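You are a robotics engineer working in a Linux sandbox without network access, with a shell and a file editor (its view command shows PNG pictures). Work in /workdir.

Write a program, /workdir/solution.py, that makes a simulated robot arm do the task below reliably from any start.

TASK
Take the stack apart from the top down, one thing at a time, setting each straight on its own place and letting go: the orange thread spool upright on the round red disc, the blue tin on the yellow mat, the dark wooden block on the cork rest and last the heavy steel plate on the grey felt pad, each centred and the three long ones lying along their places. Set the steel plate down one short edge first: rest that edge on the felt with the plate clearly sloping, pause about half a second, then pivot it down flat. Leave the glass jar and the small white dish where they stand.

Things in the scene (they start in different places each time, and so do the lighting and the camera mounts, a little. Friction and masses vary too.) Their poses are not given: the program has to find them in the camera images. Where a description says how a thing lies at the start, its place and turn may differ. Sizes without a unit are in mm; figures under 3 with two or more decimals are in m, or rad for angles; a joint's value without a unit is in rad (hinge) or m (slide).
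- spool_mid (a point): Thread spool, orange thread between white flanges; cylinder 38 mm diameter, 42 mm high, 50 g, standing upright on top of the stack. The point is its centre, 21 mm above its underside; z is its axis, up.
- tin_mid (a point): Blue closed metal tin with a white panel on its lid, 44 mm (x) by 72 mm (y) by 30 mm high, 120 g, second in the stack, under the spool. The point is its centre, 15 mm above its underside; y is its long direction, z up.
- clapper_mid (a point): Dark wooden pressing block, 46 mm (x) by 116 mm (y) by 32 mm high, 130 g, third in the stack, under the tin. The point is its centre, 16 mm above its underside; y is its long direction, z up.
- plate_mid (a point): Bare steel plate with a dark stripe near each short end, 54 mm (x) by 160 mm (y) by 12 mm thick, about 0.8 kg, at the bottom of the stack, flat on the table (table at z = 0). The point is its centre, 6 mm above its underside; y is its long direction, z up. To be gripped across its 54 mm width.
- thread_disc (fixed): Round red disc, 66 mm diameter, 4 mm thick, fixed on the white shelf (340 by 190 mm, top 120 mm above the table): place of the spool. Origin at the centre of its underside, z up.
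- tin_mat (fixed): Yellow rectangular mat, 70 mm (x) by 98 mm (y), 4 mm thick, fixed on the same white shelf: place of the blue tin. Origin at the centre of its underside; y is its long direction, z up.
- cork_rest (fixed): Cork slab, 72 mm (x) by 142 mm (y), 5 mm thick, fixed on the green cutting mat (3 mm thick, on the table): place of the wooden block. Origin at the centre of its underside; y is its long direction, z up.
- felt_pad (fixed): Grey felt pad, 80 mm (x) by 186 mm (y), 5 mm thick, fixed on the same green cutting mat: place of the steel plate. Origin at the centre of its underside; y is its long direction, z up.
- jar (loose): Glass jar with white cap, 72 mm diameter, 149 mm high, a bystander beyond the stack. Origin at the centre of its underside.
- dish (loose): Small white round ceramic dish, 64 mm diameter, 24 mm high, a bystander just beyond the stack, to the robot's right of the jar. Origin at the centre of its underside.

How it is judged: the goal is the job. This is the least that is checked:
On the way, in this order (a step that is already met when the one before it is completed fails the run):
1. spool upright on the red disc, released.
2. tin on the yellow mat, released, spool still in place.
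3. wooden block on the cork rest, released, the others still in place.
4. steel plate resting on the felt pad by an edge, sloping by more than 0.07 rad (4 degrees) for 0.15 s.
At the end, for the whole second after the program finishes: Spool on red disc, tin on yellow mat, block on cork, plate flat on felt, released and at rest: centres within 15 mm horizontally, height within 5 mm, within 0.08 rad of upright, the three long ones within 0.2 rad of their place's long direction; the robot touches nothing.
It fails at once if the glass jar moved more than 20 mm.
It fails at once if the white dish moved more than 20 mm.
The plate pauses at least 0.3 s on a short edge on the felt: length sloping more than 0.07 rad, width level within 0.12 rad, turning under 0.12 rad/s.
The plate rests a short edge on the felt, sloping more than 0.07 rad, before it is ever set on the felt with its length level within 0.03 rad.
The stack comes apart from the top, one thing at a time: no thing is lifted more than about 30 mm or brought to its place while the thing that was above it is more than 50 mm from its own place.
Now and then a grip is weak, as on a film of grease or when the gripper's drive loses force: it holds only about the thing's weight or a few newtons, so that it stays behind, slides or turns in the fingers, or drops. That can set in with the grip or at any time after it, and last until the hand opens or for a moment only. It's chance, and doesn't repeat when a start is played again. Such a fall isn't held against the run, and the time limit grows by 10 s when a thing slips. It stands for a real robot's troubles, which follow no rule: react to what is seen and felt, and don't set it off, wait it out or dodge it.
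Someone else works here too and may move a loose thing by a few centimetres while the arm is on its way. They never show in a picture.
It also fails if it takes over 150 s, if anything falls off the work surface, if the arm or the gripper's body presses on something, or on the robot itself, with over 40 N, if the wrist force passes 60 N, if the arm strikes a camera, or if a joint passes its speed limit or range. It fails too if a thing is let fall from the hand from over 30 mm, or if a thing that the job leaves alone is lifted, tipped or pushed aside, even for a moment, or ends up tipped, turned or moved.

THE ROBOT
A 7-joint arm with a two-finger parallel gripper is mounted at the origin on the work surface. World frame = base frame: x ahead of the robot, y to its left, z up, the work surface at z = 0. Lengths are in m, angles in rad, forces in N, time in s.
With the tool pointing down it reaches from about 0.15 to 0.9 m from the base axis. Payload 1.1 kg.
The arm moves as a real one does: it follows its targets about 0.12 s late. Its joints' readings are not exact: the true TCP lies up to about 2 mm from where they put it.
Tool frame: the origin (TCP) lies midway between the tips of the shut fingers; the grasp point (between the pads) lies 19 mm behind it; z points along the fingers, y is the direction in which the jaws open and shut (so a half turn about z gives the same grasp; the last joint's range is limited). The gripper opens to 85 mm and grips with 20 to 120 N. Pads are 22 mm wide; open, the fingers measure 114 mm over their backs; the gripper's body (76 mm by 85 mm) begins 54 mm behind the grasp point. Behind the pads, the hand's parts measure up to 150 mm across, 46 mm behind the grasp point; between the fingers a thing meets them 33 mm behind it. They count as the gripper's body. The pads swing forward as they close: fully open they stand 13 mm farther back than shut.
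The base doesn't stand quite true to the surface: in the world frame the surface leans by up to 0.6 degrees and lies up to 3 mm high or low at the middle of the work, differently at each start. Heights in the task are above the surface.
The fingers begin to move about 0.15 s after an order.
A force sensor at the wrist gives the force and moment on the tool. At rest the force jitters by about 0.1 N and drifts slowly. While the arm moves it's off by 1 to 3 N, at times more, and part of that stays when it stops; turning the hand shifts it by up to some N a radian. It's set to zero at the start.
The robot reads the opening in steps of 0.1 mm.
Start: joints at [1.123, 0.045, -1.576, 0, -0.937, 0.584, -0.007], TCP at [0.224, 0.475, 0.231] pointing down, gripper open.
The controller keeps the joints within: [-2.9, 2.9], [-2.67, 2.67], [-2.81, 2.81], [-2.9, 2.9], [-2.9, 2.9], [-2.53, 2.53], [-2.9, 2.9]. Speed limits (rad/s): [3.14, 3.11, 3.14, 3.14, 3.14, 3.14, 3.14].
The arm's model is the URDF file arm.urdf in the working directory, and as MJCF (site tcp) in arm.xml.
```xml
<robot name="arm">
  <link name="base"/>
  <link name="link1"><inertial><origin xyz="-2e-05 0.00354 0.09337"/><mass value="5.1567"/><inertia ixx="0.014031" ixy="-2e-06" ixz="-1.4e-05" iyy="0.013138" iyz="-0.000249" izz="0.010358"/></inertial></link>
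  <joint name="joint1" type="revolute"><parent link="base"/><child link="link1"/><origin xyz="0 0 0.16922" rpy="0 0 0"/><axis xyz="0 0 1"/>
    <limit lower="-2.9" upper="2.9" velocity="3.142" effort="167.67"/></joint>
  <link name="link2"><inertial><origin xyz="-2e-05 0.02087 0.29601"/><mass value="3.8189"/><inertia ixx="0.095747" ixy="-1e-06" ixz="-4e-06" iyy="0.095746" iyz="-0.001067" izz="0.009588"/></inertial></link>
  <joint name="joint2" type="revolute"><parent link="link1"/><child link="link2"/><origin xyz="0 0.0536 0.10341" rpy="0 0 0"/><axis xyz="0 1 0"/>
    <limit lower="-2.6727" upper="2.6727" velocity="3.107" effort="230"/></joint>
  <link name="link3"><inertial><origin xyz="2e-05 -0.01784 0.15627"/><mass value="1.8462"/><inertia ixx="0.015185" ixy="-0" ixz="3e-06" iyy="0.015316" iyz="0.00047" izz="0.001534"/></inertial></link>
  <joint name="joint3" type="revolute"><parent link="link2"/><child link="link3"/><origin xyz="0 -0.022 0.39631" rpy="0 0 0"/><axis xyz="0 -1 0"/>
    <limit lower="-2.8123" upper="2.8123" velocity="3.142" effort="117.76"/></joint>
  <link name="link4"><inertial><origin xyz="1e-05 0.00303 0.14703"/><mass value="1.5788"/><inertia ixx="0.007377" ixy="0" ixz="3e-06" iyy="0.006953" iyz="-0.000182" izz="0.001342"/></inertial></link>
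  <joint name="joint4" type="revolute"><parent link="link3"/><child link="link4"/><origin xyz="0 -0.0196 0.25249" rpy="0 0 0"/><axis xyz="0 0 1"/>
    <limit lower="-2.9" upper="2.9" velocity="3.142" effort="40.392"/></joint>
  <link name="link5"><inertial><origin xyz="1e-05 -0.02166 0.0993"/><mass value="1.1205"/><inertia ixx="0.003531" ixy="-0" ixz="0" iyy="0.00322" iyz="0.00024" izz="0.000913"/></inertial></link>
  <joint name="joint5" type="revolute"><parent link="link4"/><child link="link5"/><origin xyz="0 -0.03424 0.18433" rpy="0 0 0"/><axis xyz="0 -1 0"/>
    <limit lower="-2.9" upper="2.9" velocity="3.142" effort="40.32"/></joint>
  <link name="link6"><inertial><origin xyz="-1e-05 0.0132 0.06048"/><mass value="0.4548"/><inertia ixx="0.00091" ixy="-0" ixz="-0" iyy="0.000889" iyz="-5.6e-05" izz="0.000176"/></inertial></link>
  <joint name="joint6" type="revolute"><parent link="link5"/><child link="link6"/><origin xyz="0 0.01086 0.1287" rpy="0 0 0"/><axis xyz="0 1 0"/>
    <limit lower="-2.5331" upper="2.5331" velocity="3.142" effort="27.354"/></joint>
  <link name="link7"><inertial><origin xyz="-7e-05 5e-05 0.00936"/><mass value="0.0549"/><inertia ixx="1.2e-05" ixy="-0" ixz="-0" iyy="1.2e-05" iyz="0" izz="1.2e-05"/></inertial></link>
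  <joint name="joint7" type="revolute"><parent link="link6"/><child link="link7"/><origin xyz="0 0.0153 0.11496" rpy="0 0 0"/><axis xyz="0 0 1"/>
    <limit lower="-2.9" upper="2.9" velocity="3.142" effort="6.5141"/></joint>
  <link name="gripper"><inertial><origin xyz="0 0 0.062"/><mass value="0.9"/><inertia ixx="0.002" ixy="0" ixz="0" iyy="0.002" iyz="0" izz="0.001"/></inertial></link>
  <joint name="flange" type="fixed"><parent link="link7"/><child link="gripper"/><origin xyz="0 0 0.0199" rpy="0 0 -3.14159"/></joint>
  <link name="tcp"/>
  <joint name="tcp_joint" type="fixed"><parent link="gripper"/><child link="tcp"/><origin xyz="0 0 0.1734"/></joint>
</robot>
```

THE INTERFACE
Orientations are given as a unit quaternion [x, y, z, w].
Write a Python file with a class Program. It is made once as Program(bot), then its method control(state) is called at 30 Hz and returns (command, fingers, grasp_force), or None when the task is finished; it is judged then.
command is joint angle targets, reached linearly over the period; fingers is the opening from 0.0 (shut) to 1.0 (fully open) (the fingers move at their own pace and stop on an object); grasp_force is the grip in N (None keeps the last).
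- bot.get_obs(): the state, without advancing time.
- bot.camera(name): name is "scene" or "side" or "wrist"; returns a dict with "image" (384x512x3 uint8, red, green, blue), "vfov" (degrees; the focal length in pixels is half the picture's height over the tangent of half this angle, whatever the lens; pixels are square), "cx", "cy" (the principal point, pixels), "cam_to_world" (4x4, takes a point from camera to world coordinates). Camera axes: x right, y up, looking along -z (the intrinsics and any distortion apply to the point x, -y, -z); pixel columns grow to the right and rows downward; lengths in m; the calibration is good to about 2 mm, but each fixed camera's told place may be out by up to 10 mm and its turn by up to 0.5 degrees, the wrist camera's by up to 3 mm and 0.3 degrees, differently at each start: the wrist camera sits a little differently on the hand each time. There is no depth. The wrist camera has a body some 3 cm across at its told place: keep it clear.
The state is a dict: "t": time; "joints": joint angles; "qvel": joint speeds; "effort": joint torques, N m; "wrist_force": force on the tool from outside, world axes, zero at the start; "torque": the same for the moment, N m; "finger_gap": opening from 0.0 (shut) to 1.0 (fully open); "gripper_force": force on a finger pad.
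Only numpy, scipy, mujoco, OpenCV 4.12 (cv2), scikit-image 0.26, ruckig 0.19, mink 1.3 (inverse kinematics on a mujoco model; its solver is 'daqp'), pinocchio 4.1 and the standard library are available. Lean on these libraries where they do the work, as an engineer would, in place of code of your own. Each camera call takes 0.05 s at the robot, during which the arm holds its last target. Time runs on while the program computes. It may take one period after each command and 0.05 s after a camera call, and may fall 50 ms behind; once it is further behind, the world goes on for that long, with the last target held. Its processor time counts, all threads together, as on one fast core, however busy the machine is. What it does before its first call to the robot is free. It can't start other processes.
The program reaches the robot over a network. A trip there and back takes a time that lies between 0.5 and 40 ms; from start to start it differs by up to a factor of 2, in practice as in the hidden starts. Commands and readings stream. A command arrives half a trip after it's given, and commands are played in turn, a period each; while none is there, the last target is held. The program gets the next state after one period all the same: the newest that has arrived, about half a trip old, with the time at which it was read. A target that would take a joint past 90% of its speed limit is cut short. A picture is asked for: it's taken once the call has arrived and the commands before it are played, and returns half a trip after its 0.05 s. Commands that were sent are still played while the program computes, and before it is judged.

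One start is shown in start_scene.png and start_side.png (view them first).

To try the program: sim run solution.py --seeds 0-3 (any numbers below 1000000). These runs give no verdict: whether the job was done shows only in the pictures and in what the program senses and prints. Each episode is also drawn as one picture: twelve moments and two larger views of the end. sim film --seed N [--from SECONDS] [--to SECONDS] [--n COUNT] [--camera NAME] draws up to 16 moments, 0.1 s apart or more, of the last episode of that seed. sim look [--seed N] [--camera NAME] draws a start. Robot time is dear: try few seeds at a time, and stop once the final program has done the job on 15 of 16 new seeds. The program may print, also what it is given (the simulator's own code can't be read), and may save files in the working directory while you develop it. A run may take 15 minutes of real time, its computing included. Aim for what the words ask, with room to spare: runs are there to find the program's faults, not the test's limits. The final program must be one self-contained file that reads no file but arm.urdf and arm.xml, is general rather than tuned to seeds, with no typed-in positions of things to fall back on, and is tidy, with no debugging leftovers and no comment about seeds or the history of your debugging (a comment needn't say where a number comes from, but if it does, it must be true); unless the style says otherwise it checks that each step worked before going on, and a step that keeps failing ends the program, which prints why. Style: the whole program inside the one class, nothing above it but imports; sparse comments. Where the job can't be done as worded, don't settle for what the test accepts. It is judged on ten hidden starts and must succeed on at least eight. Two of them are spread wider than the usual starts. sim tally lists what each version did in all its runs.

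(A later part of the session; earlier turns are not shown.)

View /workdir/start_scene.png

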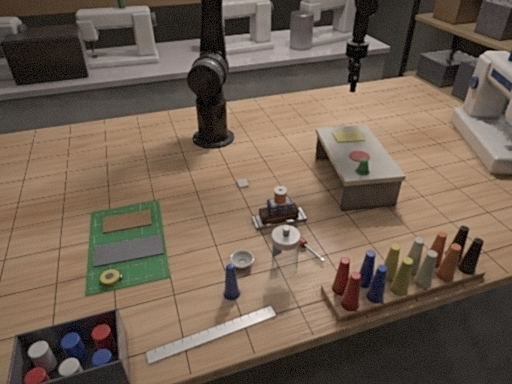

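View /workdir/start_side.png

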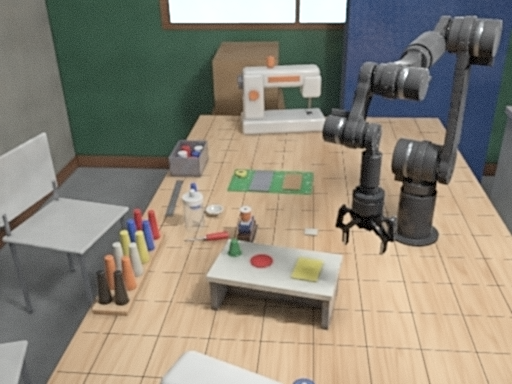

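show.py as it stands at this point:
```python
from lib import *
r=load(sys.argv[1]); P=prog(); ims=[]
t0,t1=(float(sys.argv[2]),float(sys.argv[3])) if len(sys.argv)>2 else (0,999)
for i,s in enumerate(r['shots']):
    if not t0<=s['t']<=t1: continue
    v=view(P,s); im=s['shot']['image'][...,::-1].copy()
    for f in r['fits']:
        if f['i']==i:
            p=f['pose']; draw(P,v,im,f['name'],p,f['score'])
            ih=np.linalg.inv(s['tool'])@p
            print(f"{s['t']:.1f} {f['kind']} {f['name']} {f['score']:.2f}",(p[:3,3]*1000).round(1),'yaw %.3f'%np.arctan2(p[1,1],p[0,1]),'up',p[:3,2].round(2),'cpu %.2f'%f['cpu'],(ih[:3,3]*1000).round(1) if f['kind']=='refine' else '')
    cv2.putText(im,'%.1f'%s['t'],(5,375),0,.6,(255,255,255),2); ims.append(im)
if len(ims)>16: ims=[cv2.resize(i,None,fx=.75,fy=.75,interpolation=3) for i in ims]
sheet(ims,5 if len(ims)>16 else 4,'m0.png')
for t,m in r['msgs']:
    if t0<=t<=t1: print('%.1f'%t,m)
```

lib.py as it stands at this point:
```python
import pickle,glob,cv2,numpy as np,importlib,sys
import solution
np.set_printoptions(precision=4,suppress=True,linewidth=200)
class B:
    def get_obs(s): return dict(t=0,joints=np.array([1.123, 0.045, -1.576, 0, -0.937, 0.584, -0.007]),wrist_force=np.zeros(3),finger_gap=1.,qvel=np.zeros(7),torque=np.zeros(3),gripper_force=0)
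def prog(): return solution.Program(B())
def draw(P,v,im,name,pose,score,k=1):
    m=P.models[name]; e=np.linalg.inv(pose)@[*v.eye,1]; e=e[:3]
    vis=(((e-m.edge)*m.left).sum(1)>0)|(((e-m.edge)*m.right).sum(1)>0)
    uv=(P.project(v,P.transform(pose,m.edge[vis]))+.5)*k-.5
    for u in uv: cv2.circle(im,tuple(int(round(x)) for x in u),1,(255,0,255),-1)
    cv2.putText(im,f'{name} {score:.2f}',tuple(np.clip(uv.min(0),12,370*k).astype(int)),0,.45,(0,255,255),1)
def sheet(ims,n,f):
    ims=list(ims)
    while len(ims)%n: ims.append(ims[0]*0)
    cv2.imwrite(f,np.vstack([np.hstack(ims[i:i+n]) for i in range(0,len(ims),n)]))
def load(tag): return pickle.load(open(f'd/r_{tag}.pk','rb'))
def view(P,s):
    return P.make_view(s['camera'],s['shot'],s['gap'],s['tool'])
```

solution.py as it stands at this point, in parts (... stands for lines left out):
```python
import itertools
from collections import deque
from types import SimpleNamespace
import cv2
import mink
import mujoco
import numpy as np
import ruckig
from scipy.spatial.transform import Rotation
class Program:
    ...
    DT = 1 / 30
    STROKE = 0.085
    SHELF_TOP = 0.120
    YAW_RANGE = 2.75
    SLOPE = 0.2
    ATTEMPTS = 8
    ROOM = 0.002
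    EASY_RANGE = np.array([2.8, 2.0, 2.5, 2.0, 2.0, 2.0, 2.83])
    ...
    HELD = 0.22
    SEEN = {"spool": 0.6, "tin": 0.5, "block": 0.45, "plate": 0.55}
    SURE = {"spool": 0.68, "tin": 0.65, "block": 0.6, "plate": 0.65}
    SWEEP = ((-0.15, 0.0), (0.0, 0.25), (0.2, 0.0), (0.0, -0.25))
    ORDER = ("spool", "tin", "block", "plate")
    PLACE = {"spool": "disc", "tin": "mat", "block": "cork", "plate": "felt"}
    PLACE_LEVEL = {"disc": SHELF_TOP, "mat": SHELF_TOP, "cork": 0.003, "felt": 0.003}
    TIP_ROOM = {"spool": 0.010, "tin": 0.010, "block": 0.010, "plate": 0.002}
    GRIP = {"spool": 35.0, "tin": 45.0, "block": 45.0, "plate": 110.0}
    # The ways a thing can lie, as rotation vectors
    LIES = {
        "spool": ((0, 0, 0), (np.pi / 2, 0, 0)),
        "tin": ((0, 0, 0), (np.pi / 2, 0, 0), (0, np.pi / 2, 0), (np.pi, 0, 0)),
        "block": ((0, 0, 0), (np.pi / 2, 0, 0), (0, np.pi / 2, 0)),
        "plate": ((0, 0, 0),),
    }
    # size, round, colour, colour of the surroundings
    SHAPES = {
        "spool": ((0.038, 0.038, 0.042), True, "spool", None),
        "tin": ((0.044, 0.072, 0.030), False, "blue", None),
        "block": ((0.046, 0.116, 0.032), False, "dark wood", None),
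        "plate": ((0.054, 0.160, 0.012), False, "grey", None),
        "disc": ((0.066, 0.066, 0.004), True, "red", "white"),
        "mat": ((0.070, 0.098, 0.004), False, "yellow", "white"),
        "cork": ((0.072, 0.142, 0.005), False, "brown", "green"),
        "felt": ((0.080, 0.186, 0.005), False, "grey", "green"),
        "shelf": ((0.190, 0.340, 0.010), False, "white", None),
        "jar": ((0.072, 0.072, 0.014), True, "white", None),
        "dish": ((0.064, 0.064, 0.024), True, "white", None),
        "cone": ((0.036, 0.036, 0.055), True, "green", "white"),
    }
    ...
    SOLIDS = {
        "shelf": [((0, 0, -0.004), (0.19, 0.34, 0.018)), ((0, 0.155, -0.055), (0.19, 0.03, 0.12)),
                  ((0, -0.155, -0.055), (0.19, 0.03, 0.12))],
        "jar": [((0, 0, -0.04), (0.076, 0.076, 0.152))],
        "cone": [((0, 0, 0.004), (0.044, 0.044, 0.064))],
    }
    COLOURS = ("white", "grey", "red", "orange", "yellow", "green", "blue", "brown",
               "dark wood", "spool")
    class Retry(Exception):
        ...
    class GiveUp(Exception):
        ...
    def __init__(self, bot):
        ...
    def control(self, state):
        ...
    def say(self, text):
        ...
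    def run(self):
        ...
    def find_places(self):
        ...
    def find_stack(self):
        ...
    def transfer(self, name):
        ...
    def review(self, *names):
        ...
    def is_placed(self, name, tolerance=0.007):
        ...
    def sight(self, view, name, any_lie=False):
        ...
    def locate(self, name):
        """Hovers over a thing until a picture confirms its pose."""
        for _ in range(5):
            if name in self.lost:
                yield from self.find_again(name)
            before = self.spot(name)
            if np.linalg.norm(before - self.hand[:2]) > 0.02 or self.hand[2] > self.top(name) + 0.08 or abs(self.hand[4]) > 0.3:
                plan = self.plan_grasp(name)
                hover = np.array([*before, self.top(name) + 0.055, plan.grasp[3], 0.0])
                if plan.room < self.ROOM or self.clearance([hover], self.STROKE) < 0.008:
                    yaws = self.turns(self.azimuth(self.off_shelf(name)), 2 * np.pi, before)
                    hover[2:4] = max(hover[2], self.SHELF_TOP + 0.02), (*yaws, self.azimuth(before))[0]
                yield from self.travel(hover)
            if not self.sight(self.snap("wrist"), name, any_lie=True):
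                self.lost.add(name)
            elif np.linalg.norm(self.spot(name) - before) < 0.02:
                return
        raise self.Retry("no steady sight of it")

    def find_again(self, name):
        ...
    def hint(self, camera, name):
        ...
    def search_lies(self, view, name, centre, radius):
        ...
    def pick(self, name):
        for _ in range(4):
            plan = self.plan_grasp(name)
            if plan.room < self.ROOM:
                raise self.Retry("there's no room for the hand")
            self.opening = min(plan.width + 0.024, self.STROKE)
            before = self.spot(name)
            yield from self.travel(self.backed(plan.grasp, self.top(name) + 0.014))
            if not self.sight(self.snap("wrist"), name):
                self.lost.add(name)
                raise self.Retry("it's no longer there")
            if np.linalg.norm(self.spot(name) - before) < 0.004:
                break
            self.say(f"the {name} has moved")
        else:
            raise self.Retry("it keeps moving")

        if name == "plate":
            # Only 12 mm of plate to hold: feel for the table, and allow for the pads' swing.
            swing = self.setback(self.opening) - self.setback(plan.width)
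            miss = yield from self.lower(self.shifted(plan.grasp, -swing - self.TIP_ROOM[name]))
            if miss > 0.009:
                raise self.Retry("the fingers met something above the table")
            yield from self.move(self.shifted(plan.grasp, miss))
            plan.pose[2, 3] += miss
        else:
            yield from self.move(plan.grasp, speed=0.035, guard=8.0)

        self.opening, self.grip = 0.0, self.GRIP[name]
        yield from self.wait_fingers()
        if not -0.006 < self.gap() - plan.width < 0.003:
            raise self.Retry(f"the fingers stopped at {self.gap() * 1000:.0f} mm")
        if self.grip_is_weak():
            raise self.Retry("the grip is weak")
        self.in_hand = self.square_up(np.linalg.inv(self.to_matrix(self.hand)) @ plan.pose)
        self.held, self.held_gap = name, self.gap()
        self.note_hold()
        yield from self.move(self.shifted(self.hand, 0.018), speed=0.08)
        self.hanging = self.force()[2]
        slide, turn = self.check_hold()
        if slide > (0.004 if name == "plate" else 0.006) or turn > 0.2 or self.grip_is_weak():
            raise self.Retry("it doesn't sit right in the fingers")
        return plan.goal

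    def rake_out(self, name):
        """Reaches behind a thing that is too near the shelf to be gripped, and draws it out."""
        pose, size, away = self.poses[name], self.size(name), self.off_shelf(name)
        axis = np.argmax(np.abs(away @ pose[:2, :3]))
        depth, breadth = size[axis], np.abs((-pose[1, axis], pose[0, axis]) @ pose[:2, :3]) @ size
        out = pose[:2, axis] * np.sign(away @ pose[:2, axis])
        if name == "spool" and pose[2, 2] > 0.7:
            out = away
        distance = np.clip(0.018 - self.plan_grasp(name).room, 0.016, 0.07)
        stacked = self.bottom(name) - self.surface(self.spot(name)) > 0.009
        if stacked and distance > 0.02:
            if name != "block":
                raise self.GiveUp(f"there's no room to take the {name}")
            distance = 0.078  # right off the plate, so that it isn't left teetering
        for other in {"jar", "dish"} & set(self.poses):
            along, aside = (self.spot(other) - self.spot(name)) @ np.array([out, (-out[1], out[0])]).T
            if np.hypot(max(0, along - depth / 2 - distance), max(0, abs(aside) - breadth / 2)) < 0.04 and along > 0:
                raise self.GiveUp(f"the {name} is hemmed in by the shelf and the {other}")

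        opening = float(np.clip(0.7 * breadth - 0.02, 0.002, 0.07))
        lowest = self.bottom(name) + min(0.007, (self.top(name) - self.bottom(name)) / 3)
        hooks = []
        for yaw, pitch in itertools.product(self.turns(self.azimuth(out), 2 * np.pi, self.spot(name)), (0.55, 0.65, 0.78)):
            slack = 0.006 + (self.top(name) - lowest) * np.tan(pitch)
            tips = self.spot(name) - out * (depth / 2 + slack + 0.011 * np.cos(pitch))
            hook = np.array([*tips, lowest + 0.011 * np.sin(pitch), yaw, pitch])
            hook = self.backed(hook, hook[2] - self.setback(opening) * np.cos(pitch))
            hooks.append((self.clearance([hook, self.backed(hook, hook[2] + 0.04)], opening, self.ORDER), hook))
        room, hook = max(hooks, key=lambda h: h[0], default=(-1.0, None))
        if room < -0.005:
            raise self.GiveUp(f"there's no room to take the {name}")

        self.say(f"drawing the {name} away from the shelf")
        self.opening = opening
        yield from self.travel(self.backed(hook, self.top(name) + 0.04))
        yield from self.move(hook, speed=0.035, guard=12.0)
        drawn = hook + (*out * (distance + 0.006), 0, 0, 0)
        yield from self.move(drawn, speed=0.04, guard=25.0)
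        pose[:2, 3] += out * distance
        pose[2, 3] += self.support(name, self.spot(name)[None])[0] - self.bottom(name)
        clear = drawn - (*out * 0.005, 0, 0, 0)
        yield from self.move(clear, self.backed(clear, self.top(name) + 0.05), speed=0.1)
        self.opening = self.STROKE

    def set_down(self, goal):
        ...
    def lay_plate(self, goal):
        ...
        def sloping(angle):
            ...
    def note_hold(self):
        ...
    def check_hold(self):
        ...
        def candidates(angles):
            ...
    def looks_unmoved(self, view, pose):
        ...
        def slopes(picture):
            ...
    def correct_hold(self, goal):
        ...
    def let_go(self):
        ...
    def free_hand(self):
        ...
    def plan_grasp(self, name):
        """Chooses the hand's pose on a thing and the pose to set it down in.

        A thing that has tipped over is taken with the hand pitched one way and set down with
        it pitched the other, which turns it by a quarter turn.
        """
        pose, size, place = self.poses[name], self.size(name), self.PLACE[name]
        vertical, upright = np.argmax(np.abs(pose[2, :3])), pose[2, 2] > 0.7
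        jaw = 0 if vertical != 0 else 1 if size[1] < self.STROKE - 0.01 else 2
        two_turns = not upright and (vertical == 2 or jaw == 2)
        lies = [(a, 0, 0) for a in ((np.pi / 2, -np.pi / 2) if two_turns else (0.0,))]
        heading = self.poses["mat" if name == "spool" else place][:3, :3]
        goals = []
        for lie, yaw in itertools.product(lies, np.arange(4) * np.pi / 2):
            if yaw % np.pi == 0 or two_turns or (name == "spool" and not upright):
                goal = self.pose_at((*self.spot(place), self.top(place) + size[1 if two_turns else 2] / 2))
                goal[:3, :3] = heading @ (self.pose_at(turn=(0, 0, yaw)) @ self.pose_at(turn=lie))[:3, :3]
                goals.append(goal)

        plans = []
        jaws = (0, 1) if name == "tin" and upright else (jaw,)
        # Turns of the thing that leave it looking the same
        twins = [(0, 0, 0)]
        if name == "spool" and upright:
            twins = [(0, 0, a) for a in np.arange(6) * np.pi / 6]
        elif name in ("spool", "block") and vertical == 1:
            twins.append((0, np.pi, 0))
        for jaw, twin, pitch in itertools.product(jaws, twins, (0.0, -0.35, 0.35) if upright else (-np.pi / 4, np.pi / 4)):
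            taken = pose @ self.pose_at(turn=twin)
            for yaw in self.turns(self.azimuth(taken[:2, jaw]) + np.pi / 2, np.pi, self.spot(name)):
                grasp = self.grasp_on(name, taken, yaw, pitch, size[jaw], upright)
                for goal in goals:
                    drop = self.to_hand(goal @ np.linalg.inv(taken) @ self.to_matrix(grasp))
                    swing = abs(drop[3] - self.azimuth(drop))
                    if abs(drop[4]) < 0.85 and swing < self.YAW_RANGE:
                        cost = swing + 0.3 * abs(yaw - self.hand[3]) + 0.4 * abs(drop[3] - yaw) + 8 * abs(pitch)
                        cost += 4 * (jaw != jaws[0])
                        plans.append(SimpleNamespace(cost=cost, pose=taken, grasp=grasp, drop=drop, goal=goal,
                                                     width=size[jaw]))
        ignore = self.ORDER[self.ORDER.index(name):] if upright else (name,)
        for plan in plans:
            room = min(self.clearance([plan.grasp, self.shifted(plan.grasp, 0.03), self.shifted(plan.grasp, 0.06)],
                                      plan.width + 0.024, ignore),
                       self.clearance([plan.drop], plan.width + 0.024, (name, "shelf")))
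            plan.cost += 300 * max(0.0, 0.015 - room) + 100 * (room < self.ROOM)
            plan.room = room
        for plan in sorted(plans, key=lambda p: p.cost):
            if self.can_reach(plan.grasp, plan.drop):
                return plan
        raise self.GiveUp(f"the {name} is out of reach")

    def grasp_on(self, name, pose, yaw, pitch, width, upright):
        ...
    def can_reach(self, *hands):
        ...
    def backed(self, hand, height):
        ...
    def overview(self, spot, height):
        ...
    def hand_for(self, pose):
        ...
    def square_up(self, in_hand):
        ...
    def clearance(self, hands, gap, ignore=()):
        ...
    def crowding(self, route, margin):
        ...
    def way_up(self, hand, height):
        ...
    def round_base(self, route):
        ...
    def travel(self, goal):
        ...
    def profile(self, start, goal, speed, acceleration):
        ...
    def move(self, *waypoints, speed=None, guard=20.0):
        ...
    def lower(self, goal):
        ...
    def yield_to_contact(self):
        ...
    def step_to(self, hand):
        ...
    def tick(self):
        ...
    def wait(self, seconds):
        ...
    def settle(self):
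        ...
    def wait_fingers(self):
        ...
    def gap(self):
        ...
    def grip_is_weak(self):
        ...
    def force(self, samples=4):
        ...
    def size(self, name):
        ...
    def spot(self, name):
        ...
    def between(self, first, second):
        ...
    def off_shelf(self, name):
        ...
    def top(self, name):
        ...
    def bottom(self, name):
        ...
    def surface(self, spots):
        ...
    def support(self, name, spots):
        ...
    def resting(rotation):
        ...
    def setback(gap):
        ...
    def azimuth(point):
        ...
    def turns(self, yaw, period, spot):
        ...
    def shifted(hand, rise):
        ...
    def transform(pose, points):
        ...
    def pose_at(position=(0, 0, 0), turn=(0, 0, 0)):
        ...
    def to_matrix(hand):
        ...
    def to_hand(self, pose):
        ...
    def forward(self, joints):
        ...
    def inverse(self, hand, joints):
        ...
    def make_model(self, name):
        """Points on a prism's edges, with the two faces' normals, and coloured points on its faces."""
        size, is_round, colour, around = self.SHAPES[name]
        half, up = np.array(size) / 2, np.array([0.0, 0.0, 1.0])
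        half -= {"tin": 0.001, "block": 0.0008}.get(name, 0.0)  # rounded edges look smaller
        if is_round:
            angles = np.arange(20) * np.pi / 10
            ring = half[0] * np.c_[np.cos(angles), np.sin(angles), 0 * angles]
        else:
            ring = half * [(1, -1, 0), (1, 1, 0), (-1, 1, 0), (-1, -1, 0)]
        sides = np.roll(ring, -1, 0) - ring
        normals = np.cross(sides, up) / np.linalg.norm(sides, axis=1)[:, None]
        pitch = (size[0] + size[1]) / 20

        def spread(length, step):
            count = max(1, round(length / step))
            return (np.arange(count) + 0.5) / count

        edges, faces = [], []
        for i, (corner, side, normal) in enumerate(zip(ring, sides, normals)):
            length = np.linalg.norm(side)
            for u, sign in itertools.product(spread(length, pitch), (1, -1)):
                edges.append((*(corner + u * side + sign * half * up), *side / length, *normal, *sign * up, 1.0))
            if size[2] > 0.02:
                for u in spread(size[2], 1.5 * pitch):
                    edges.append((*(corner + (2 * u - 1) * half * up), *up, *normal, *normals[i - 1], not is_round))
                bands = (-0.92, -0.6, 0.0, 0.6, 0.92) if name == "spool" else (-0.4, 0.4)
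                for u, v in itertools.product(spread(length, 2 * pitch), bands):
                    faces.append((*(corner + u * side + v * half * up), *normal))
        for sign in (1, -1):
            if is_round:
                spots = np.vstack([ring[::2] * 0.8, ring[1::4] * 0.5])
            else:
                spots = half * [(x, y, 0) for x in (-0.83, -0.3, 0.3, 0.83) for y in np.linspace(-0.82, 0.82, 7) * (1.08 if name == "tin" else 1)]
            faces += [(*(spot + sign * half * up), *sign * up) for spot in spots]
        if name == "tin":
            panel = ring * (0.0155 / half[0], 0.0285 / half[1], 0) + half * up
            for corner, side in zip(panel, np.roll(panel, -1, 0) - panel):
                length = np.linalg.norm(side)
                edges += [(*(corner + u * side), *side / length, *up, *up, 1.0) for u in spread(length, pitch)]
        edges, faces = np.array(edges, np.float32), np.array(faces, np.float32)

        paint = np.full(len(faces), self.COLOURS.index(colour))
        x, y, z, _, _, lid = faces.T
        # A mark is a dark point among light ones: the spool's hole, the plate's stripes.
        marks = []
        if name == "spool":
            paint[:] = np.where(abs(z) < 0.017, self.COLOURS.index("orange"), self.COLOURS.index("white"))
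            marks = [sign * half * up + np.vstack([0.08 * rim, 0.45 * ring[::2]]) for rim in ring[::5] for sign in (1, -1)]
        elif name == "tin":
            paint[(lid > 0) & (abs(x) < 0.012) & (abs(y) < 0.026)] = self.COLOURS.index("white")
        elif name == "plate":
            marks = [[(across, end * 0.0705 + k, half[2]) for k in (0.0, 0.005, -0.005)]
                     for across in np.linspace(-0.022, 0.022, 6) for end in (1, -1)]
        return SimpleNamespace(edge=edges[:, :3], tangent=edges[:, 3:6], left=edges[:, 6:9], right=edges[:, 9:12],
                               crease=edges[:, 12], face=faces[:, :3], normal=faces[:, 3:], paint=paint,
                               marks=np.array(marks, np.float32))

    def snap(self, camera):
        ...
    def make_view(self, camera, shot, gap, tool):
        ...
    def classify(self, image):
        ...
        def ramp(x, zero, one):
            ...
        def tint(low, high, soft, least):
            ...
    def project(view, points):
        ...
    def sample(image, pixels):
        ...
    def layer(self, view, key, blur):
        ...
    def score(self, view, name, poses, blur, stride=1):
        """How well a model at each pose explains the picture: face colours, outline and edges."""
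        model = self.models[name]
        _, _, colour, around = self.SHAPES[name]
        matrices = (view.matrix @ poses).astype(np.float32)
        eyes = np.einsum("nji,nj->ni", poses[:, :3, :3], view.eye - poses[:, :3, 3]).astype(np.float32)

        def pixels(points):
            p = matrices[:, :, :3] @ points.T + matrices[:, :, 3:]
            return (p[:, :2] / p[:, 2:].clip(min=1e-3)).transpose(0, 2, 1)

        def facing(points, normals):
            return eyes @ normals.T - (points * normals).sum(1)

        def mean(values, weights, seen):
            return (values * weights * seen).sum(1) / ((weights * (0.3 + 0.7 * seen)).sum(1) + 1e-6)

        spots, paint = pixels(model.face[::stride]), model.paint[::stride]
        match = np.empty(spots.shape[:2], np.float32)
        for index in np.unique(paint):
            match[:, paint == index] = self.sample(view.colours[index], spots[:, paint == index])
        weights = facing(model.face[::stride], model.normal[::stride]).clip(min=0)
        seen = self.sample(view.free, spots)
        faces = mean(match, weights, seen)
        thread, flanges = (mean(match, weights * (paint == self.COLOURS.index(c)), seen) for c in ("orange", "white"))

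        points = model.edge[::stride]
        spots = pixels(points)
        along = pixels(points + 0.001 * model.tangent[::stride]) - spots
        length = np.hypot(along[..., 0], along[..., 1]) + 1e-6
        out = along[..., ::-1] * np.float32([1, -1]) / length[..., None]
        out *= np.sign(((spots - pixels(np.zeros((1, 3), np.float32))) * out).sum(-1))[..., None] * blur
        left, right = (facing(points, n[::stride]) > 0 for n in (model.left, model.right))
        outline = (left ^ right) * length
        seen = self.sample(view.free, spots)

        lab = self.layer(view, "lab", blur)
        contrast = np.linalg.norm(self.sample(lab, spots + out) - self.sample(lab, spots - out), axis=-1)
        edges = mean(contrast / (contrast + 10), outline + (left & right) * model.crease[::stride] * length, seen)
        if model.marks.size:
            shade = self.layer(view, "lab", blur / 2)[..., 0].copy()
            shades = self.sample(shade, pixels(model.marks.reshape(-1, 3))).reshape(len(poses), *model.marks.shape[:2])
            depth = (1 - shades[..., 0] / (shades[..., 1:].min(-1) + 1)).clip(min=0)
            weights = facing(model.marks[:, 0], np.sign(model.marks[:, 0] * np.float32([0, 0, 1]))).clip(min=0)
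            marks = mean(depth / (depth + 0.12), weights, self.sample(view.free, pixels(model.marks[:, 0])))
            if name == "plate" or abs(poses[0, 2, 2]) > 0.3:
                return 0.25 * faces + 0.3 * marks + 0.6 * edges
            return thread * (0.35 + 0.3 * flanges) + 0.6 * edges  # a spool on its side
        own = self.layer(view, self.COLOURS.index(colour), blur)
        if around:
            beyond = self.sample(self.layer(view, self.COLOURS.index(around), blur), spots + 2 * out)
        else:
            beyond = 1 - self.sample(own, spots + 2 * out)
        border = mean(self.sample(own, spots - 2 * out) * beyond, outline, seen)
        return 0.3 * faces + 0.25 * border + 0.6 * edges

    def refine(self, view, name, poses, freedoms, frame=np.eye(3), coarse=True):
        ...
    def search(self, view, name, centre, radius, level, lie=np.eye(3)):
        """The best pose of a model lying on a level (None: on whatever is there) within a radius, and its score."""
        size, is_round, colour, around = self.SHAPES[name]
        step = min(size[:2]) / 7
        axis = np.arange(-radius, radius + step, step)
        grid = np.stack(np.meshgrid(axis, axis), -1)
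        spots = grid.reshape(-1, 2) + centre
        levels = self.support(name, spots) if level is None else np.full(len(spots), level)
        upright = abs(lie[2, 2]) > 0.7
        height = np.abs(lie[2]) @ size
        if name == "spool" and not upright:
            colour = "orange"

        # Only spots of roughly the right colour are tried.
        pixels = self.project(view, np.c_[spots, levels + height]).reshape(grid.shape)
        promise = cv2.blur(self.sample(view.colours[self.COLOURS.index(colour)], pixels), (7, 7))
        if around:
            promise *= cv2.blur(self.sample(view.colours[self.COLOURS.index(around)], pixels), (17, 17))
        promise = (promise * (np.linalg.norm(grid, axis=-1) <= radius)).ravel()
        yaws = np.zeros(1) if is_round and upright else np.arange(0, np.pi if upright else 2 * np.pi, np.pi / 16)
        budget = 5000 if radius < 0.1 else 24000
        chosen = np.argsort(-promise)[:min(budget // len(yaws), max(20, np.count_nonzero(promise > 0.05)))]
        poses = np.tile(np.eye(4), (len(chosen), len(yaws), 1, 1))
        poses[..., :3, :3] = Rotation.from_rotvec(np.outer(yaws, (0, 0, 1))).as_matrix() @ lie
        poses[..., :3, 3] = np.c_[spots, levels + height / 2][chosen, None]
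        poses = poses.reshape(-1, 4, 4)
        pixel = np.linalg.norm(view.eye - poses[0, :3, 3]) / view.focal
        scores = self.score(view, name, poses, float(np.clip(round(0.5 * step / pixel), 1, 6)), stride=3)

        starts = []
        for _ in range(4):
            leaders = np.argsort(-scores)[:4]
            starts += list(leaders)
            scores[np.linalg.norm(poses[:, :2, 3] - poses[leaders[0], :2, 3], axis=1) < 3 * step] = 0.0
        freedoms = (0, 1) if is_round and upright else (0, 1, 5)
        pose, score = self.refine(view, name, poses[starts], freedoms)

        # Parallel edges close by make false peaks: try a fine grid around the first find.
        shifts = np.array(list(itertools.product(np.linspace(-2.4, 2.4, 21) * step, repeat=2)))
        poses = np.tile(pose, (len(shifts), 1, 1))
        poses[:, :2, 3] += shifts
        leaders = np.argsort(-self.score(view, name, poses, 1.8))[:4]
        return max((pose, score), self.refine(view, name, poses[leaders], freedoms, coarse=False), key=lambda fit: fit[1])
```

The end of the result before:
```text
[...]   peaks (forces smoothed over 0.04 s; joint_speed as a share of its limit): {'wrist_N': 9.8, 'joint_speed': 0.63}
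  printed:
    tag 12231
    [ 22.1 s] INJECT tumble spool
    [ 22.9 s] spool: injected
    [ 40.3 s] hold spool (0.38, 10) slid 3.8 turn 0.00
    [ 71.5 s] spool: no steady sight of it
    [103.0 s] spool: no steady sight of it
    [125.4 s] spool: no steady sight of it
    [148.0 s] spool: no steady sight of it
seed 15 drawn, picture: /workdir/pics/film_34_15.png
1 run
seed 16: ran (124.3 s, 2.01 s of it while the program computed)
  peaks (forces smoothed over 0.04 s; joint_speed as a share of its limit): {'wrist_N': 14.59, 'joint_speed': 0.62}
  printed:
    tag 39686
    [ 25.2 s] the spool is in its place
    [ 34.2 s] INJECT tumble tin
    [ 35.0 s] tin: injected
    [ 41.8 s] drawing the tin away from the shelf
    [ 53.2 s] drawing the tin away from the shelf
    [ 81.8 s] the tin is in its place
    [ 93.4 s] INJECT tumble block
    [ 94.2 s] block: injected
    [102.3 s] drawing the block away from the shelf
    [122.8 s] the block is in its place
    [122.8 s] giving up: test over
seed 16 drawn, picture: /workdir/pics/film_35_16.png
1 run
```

```bash
cd /workdir; python show.py 39686 66 125 | grep -v "refine\|plate"; cp m0.png m1.png;  python show.py 12231 23 60 | grep "spool"
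```

View /workdir/m0.png

View /workdir/m1.png

```text
68.7 search tin 0.62 [ 519.7 -183.9   26.7] yaw -0.264 up [-0.26 -0.97 -0.  ] cpu 0.09 
81.8 search tin 0.86 [ 532.9 -447.7  144.8] yaw 1.592 up [0. 0. 1.] cpu 0.07 
83.2 search spool 0.83 [ 405.7 -451.8  150.9] yaw 1.599 up [0. 0. 1.] cpu 0.05 
83.2 search tin 0.80 [ 532.8 -448.7  144.8] yaw 1.592 up [-0.  0.  1.] cpu 0.05 
85.7 search block 0.83 [664.8 -76.9  32.1] yaw 2.811 up [0. 0. 1.] cpu 0.07 
86.5 search block 0.82 [664.4 -76.6  32.1] yaw 2.811 up [0. 0. 1.] cpu 0.06 
99.1 search block 0.66 [ 493.3 -293.5   21.2] yaw 3.126 up [0. 0. 1.] cpu 0.06 
99.1 search block 0.50 [ 518.9 -302.2   63.2] yaw 1.577 up [ 0.01 -1.    0.  ] cpu 0.08 
99.1 search block 0.55 [ 492.2 -291.6   28.2] yaw 3.113 up [0.03 1.   0.  ] cpu 0.10 
102.3 search block 0.72 [ 493.5 -294.7   21.2] yaw 3.130 up [0. 0. 1.] cpu 0.05 
111.9 search block 0.79 [ 491.2 -265.5   21. ] yaw 3.130 up [0. 0. 1.] cpu 0.06 
112.7 search block 0.81 [ 491.1 -265.5   21. ] yaw 3.126 up [0. 0. 1.] cpu 0.07 
122.8 search block 0.70 [566.9 234.8  26.9] yaw -1.455 up [0. 0. 1.] cpu 0.06 
71.5 hold (0.84, 0) 0.0 0.00
75.7 hold (0.6, 0) 0.0 0.00
78.0 lower miss -0.7
81.8 placed? tin True off [ 3.1 -0.5] ang 0.007
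81.8 the tin is in its place
83.2 placed? spool True off [0.1 0.1] ang 0.002
83.2 placed? tin True off [ 3.  -1.5] ang 0.007
89.2 hold (0.97, 0) 0.0 0.00
93.4 INJECT tumble block
94.2 block: injected
102.3 drawing the block away from the shelf
115.5 hold (0.97, 0) 0.0 0.00
119.2 hold (0.53, 0) 0.0 0.00
121.5 lower miss -0.1
122.8 placed? block True off [ 0.  -0.3] ang -0.003
122.8 the block is in its place
122.8 giving up: test over
26.6 search spool 0.37 [363.7  17.2  20.2] yaw 1.571 up [0. 0. 1.] cpu 0.06 
26.6 search spool 0.68 [361.4 108.7  18.7] yaw 1.403 up [-0.17 -0.99  0.  ] cpu 0.09 
27.9 search spool 0.49 [361.7   5.3  20.1] yaw 1.571 up [0. 0. 1.] cpu 0.05 
27.9 search spool 0.97 [363.4 108.8  18.7] yaw 1.390 up [-0.18 -0.98  0.  ] cpu 0.09 
30.6 search spool 0.82 [361.4 106.7  18.7] yaw -0.290 up [-0.18 -0.98 -0.  ] cpu 0.10 
30.6 refine spool 0.83 [361.4 106.7  18.3] yaw -0.290 up [-0.18 -0.98 -0.  ] cpu 0.01 [-2.4 -1.7 74.4]
33.7 search spool 0.86 [360.  103.7  18.7] yaw 0.064 up [ 0.19  0.98 -0.  ] cpu 0.10 
35.7 refine spool 0.80 [357.9 105.6  17. ] yaw -2.241 up [-0.18 -0.98  0.  ] cpu 0.01 [-2.5 -3.2 -4.3]
35.7 refine spool 0.80 [357.9 105.6  17. ] yaw -2.199 up [-0.18 -0.98  0.  ] cpu 0.02 [-2.4 -3.3 -4.3]
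40.3 refine spool 0.53 [446.4 349.2 173.9] yaw 1.464 up [0. 0. 1.] cpu 0.01 [-2.5 -3.2 -8.1]
40.3 refine spool 0.54 [445.6 342.3 170.5] yaw 1.464 up [-0.01 -0.13  0.99] cpu 0.02 [-5.  -3.2 -0.8]
45.8 search spool 0.48 [446.7 343.3 146.2] yaw 1.464 up [-0. -0.  1.] cpu 0.05 
45.8 refine spool 0.48 [446.7 343.1 145.7] yaw 1.464 up [-0. -0.  1.] cpu 0.00 [-3.3  1.  76.5]
45.8 search spool 0.47 [446.6 343.2 146.2] yaw 1.571 up [0. 0. 1.] cpu 0.04 
45.8 search spool 0.24 [445.1 360.8 144.2] yaw -0.025 up [-1.    0.02  0.  ] cpu 0.06 
47.8 search spool 0.69 [448.1 344.7 146.2] yaw 1.571 up [0. 0. 1.] cpu 0.08 
47.8 search spool 0.12 [262.4 340.7 140.1] yaw 0.514 up [-0.87 -0.49  0.  ] cpu 0.06 
49.9 search spool 0.48 [446.9 343.5 146.2] yaw 1.571 up [0. 0. 1.] cpu 0.05 
49.9 refine spool 0.50 [446.7 343.5 147.6] yaw 1.470 up [0. 0. 1.] cpu 0.01 [-1.2 -1.4 74.6]
49.9 search spool 0.48 [446.9 343.5 146.2] yaw 1.571 up [0. 0. 1.] cpu 0.04 
49.9 search spool 0.25 [444.  360.6 144.2] yaw -3.097 up [1.   0.04 0.  ] cpu 0.06 
51.9 search spool 0.68 [447.8 344.5 146.2] yaw 1.571 up [0. 0. 1.] cpu 0.07 
51.9 search spool 0.18 [280.8 341.9 140.1] yaw 3.055 up [ 1.   -0.09  0.  ] cpu 0.07 
54.0 search spool 0.47 [446.6 344.  146.2] yaw 1.571 up [0. 0. 1.] cpu 0.05 
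54.0 refine spool 0.48 [446.6 342.9 145.9] yaw 1.473 up [0. 0. 1.] cpu 0.02 [-1.7 -1.2 76.3]
54.0 search spool 0.47 [446.6 344.  146.2] yaw 1.571 up [0. 0. 1.] cpu 0.04 
54.0 search spool 0.26 [443.6 348.1 144.2] yaw 3.127 up [ 1.   -0.01  0.  ] cpu 0.06 
56.0 search spool 0.68 [448.1 344.7 146.2] yaw 1.571 up [0. 0. 1.] cpu 0.08 
56.0 search spool 0.12 [215.3 379.8  20.3] yaw -0.307 up [-0.95  0.3   0.  ] cpu 0.06 
57.4 search spool 0.47 [321.  438.  142.1] yaw 1.571 up [0. 0. 1.] cpu 0.06 
57.4 search spool 0.37 [436.3 363.3 144.2] yaw -2.512 up [0.81 0.59 0.  ] cpu 0.07 
59.0 search spool 0.55 [449.7 344.7 146.2] yaw 1.571 up [0. 0. 1.] cpu 0.06 
59.0 search spool 0.35 [454.2 344.9 144.2] yaw 0.444 up [-0.9  -0.43  0.  ] cpu 0.09 
40.3 hold spool (0.38, 10) slid 3.8 turn 0.00
```

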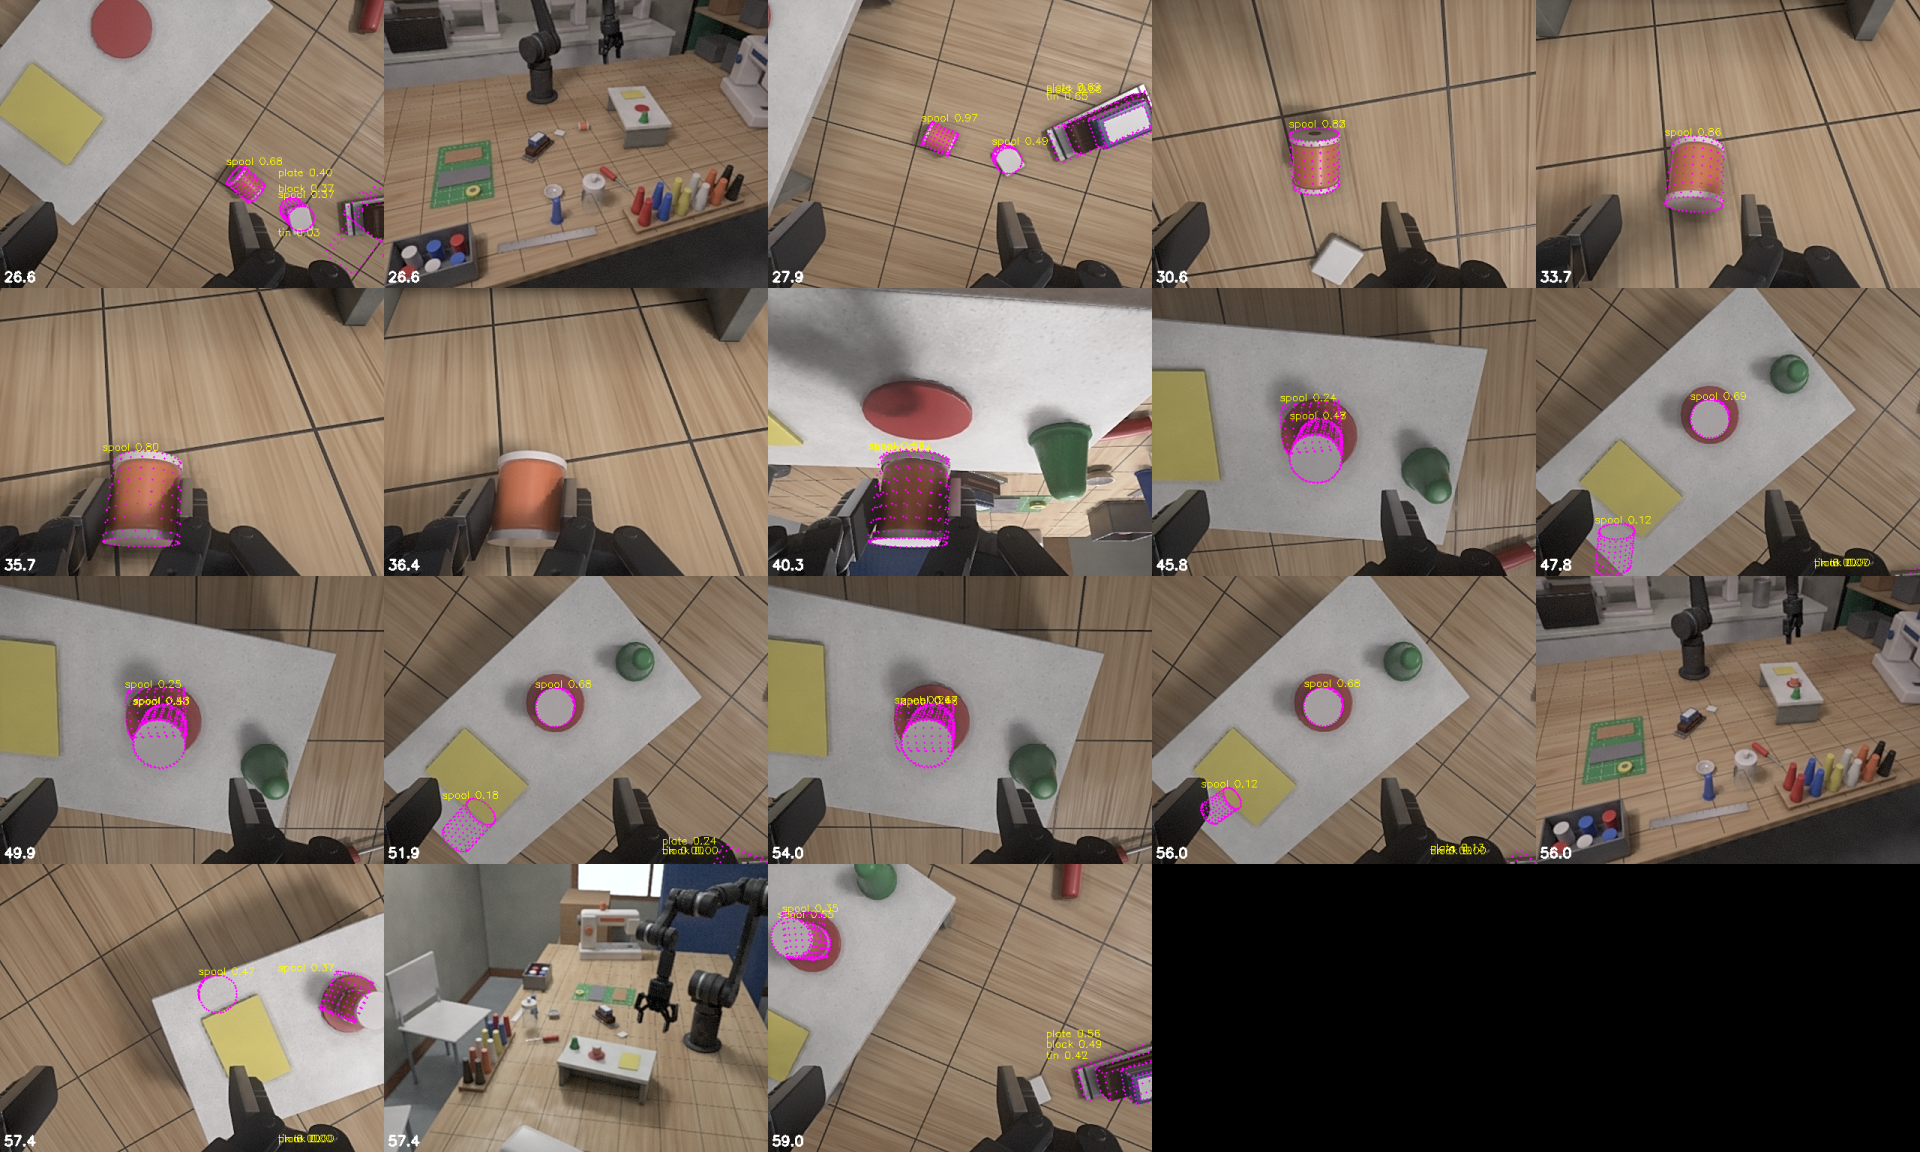

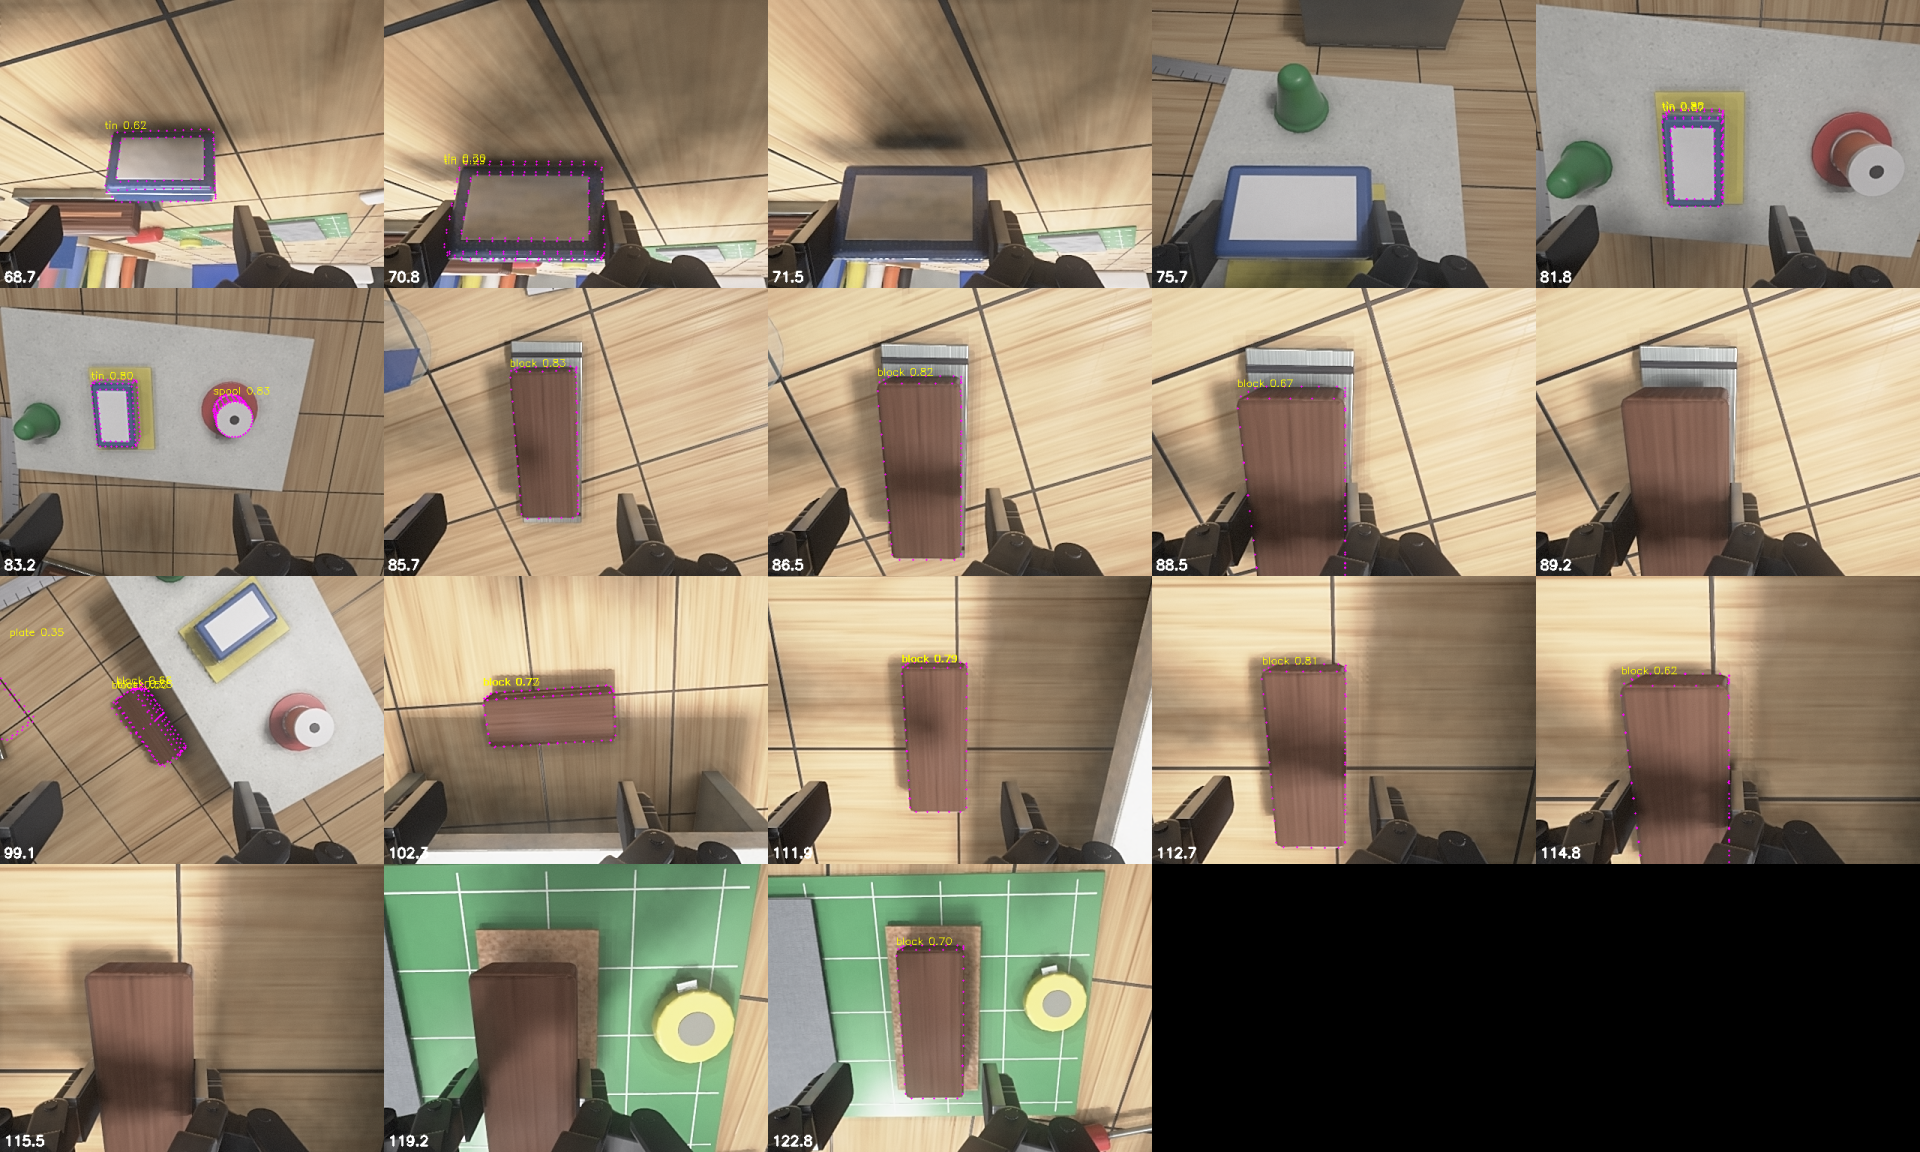

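```bash
cd /workdir; python - <<'E'
s=open('solution.py').read()
def rep(a,b):
    global s
    assert s.count(a)==1,(a,s.count(a)); s=s.replace(a,b)
rep("marks = [sign * half * up + np.vstack([0.08 * rim, 0.45 * ring[::2]]) for rim in ring[::5] for sign in (1, -1)]","marks = [half * up + np.vstack([0.08 * rim, 0.55 * ring[::2]]) for rim in ring[::5]]")
rep("the spool's hole, the plate's stripes","the hole in the spool's top, the plate's stripes")
a=s.index("            weights = facing(model.marks"); b=s.index("        own = self.layer")
s=s[:a]+'''            marks = mean(depth / (depth + 0.12), np.ones_like(depth), self.sample(view.free, pixels(model.marks[:, 0])))
            if poses[0, 2, 2] > 0.3 or name == "plate":
                return 0.25 * faces + 0.3 * marks + 0.6 * edges
            # A spool that isn't upright is known by its thread, and its top end by the hole.
            if poses[0, 2, 2] < -0.7:
                return 0.25 * faces + 0.2 * thread + 0.6 * edges
            top_shows = eyes[:, 2] - size[2] / 2 > 0.1 * np.linalg.norm(eyes, axis=1)
            return thread * (0.35 + 0.3 * flanges) + 0.6 * edges + 0.2 * top_shows * (marks - 0.3)
'''+s[b:]
rep("        _, _, colour, around = self.SHAPES[name]\n","        size, _, colour, around = self.SHAPES[name]\n")
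rep('''"spool": ((0, 0, 0), (np.pi / 2, 0, 0)),''','''"spool": ((0, 0, 0), (np.pi / 2, 0, 0), (np.pi, 0, 0)),''')
rep('''        if name == "spool" and upright:
            twins''','''        if name == "spool" and vertical == 2:
            twins''')
rep('''elif name in ("spool", "block") and vertical == 1:''','''elif name == "block" and vertical == 1:''')
rep('''        return max((pose, score), self.refine(view, name, poses[leaders], freedoms, coarse=False), key=lambda fit: fit[1])
''','''        fits = [(pose, score), self.refine(view, name, poses[leaders], freedoms, coarse=False)]
        if not upright:
            pose[:3, :3] = self.pose_at(turn=(0, 0, np.pi))[:3, :3] @ pose[:3, :3] if False else pose[:3, :3]
        return max(fits, key=lambda fit: fit[1])
'''.replace('''            pose[:3, :3] = self.pose_at(turn=(0, 0, np.pi))[:3, :3] @ pose[:3, :3] if False else pose[:3, :3]
''','''            end_for_end = pose.copy()
            end_for_end[:2, :3] *= -1
            fits.append(self.refine(view, name, end_for_end[None], freedoms, coarse=False))
'''))
rep('''            if np.linalg.norm(self.spot(name) - before) < 0.004:
                break
''','''            if self.agrees(name, plan.pose):
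                break
''')
rep('''            before = self.spot(name)
            yield from self.travel(self.backed(plan.grasp''','''            yield from self.travel(self.backed(plan.grasp''')
rep('''    def rake_out(''','''    def agrees(self, name, pose):
        """Whether a thing still lies as it did in an earlier pose."""
        now = self.poses[name]
        aligned = name == "spool" or abs(now[:3, 1] @ pose[:3, 1]) > np.cos(0.12)
        same_end_up = (abs if name == "block" else float)(now[:3, 2] @ pose[:3, 2]) > 0.95
        return np.linalg.norm(now[:2, 3] - pose[:2, 3]) < 0.0045 and aligned and same_end_up

    def rake_out(''')
rep('''        raise self.Retry("no steady sight of it")''','''        raise self.GiveUp(f"can't get a steady sight of the {name}")''')
rep("if name == \"spool\" and pose[2, 2] > 0.7:","if name == \"spool\" and abs(pose[2, 2]) > 0.7:")
open('solution.py','w').write(s)
E
cat > t8.py <<'E'
from lib import *
P=prog()
for tag,ts in (('12231',(26.6,27.9,30.6,33.7,45.8,47.8,59.0)),('13444',(31.2,33.6,37.0,50.1)),('39904',(25.7,30.9,48.7,53.9)),('26955',(25.8,32.3,30.6))):
    r=load(tag)
    for t in ts:
        f=[f for f in r['fits'] if f['kind']=='search' and f['name']=='spool' and abs(r['shots'][f['i']]['t']-t)<.1][0]
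        v=view(P,r['shots'][f['i']]); P.poses=f['poses']; z=P.poses['felt'][2,3]-.0055; P.heights=[(0,0,z),(1,0,z)]
        o=[P.search(v,'spool',f['a'][0],f['a'][1],None,P.pose_at(turn=l)[:3,:3]) for l in P.LIES['spool']]
        print(tag,t,[round(float(x[1]),2) for x in o],o[1][0][:3,2].round(2))
r=load('12231'); P.poses={k:v.copy() for k,v in [f for f in r['fits'] if 'poses' in f][-1]['poses'].items()}; P.heights=[(0,0,0),(1,0,0)]
for k in ('tin','block','plate','jar','dish'): P.poses[k][:2,3]+=5
for x,y in ((.3,0),(.37,0),(.43,0),(.5,0),(.65,0)):
    row=[]
    for a in np.arange(0,2*np.pi,np.pi/6):
        P.hand=np.array([x,y,.1,np.arctan2(y,x),0]); P.q=np.array([np.arctan2(y,x),0,-1.9,0,-.7,.55,0])
        for i in range(10): P.q=P.inverse(P.hand,P.q)
        P.poses['spool']=P.pose_at((x,y,.019),(0,0,a))@P.pose_at(turn=(np.pi/2,0,0))
        try: p=P.plan_grasp('spool'); row.append('ok')
        except P.GiveUp: row.append('XX')
    print(x,y,*row)
E
python t8.py
```

```text
12231 26.6 [0.36, 0.77, 0.45] [0.18 0.98 0.  ]
12231 27.9 [0.48, 0.98, 0.53] [-0.18 -0.98  0.  ]
12231 30.6 [0.36, 0.91, 0.41] [0.18 0.98 0.  ]
12231 33.7 [0.38, 0.87, 0.46] [0.19 0.98 0.  ]
12231 45.8 [0.47, 0.24, 0.48] [-1.    0.03  0.  ]
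12231 47.8 [0.69, 0.13, 0.67] [-0.78  0.63  0.  ]
12231 59.0 [0.55, 0.35, 0.6] [-0.9  -0.43  0.  ]
13444 31.2 [0.33, 0.96, 0.46] [-1.    0.09  0.  ]
13444 33.6 [0.3, 0.91, 0.43] [-1.    0.07  0.  ]
13444 37.0 [0.38, 0.91, 0.42] [-1.    0.08  0.  ]
13444 50.1 [0.87, 0.36, 0.72] [ 1.   -0.09  0.  ]
39904 25.7 [0.46, 0.27, 0.38] [0.05 1.   0.  ]
39904 30.9 [0.48, 0.34, 0.45] [1.   0.09 0.  ]
39904 48.7 [0.55, 0.32, 0.47] [-0.15  0.99  0.  ]
39904 53.9 [0.51, 0.45, 0.44] [ 0.69 -0.72  0.  ]
26955 25.8 [0.49, 0.12, 0.47] [0.29 0.96 0.  ]
26955 32.3 [0.45, 0.19, 0.42] [ 0.92 -0.4   0.  ]
26955 30.6 [0.49, 0.29, 0.48] [0.88 0.48 0.  ]
0.3 0 ok ok ok ok ok ok ok XX XX XX XX XX
0.37 0 ok ok ok ok ok ok ok ok XX XX XX ok
0.43 0 ok ok ok ok ok ok ok ok XX XX XX ok
0.5 0 ok ok ok ok ok ok ok ok XX XX ok ok
0.65 0 ok ok ok ok ok ok ok ok ok XX ok ok
```

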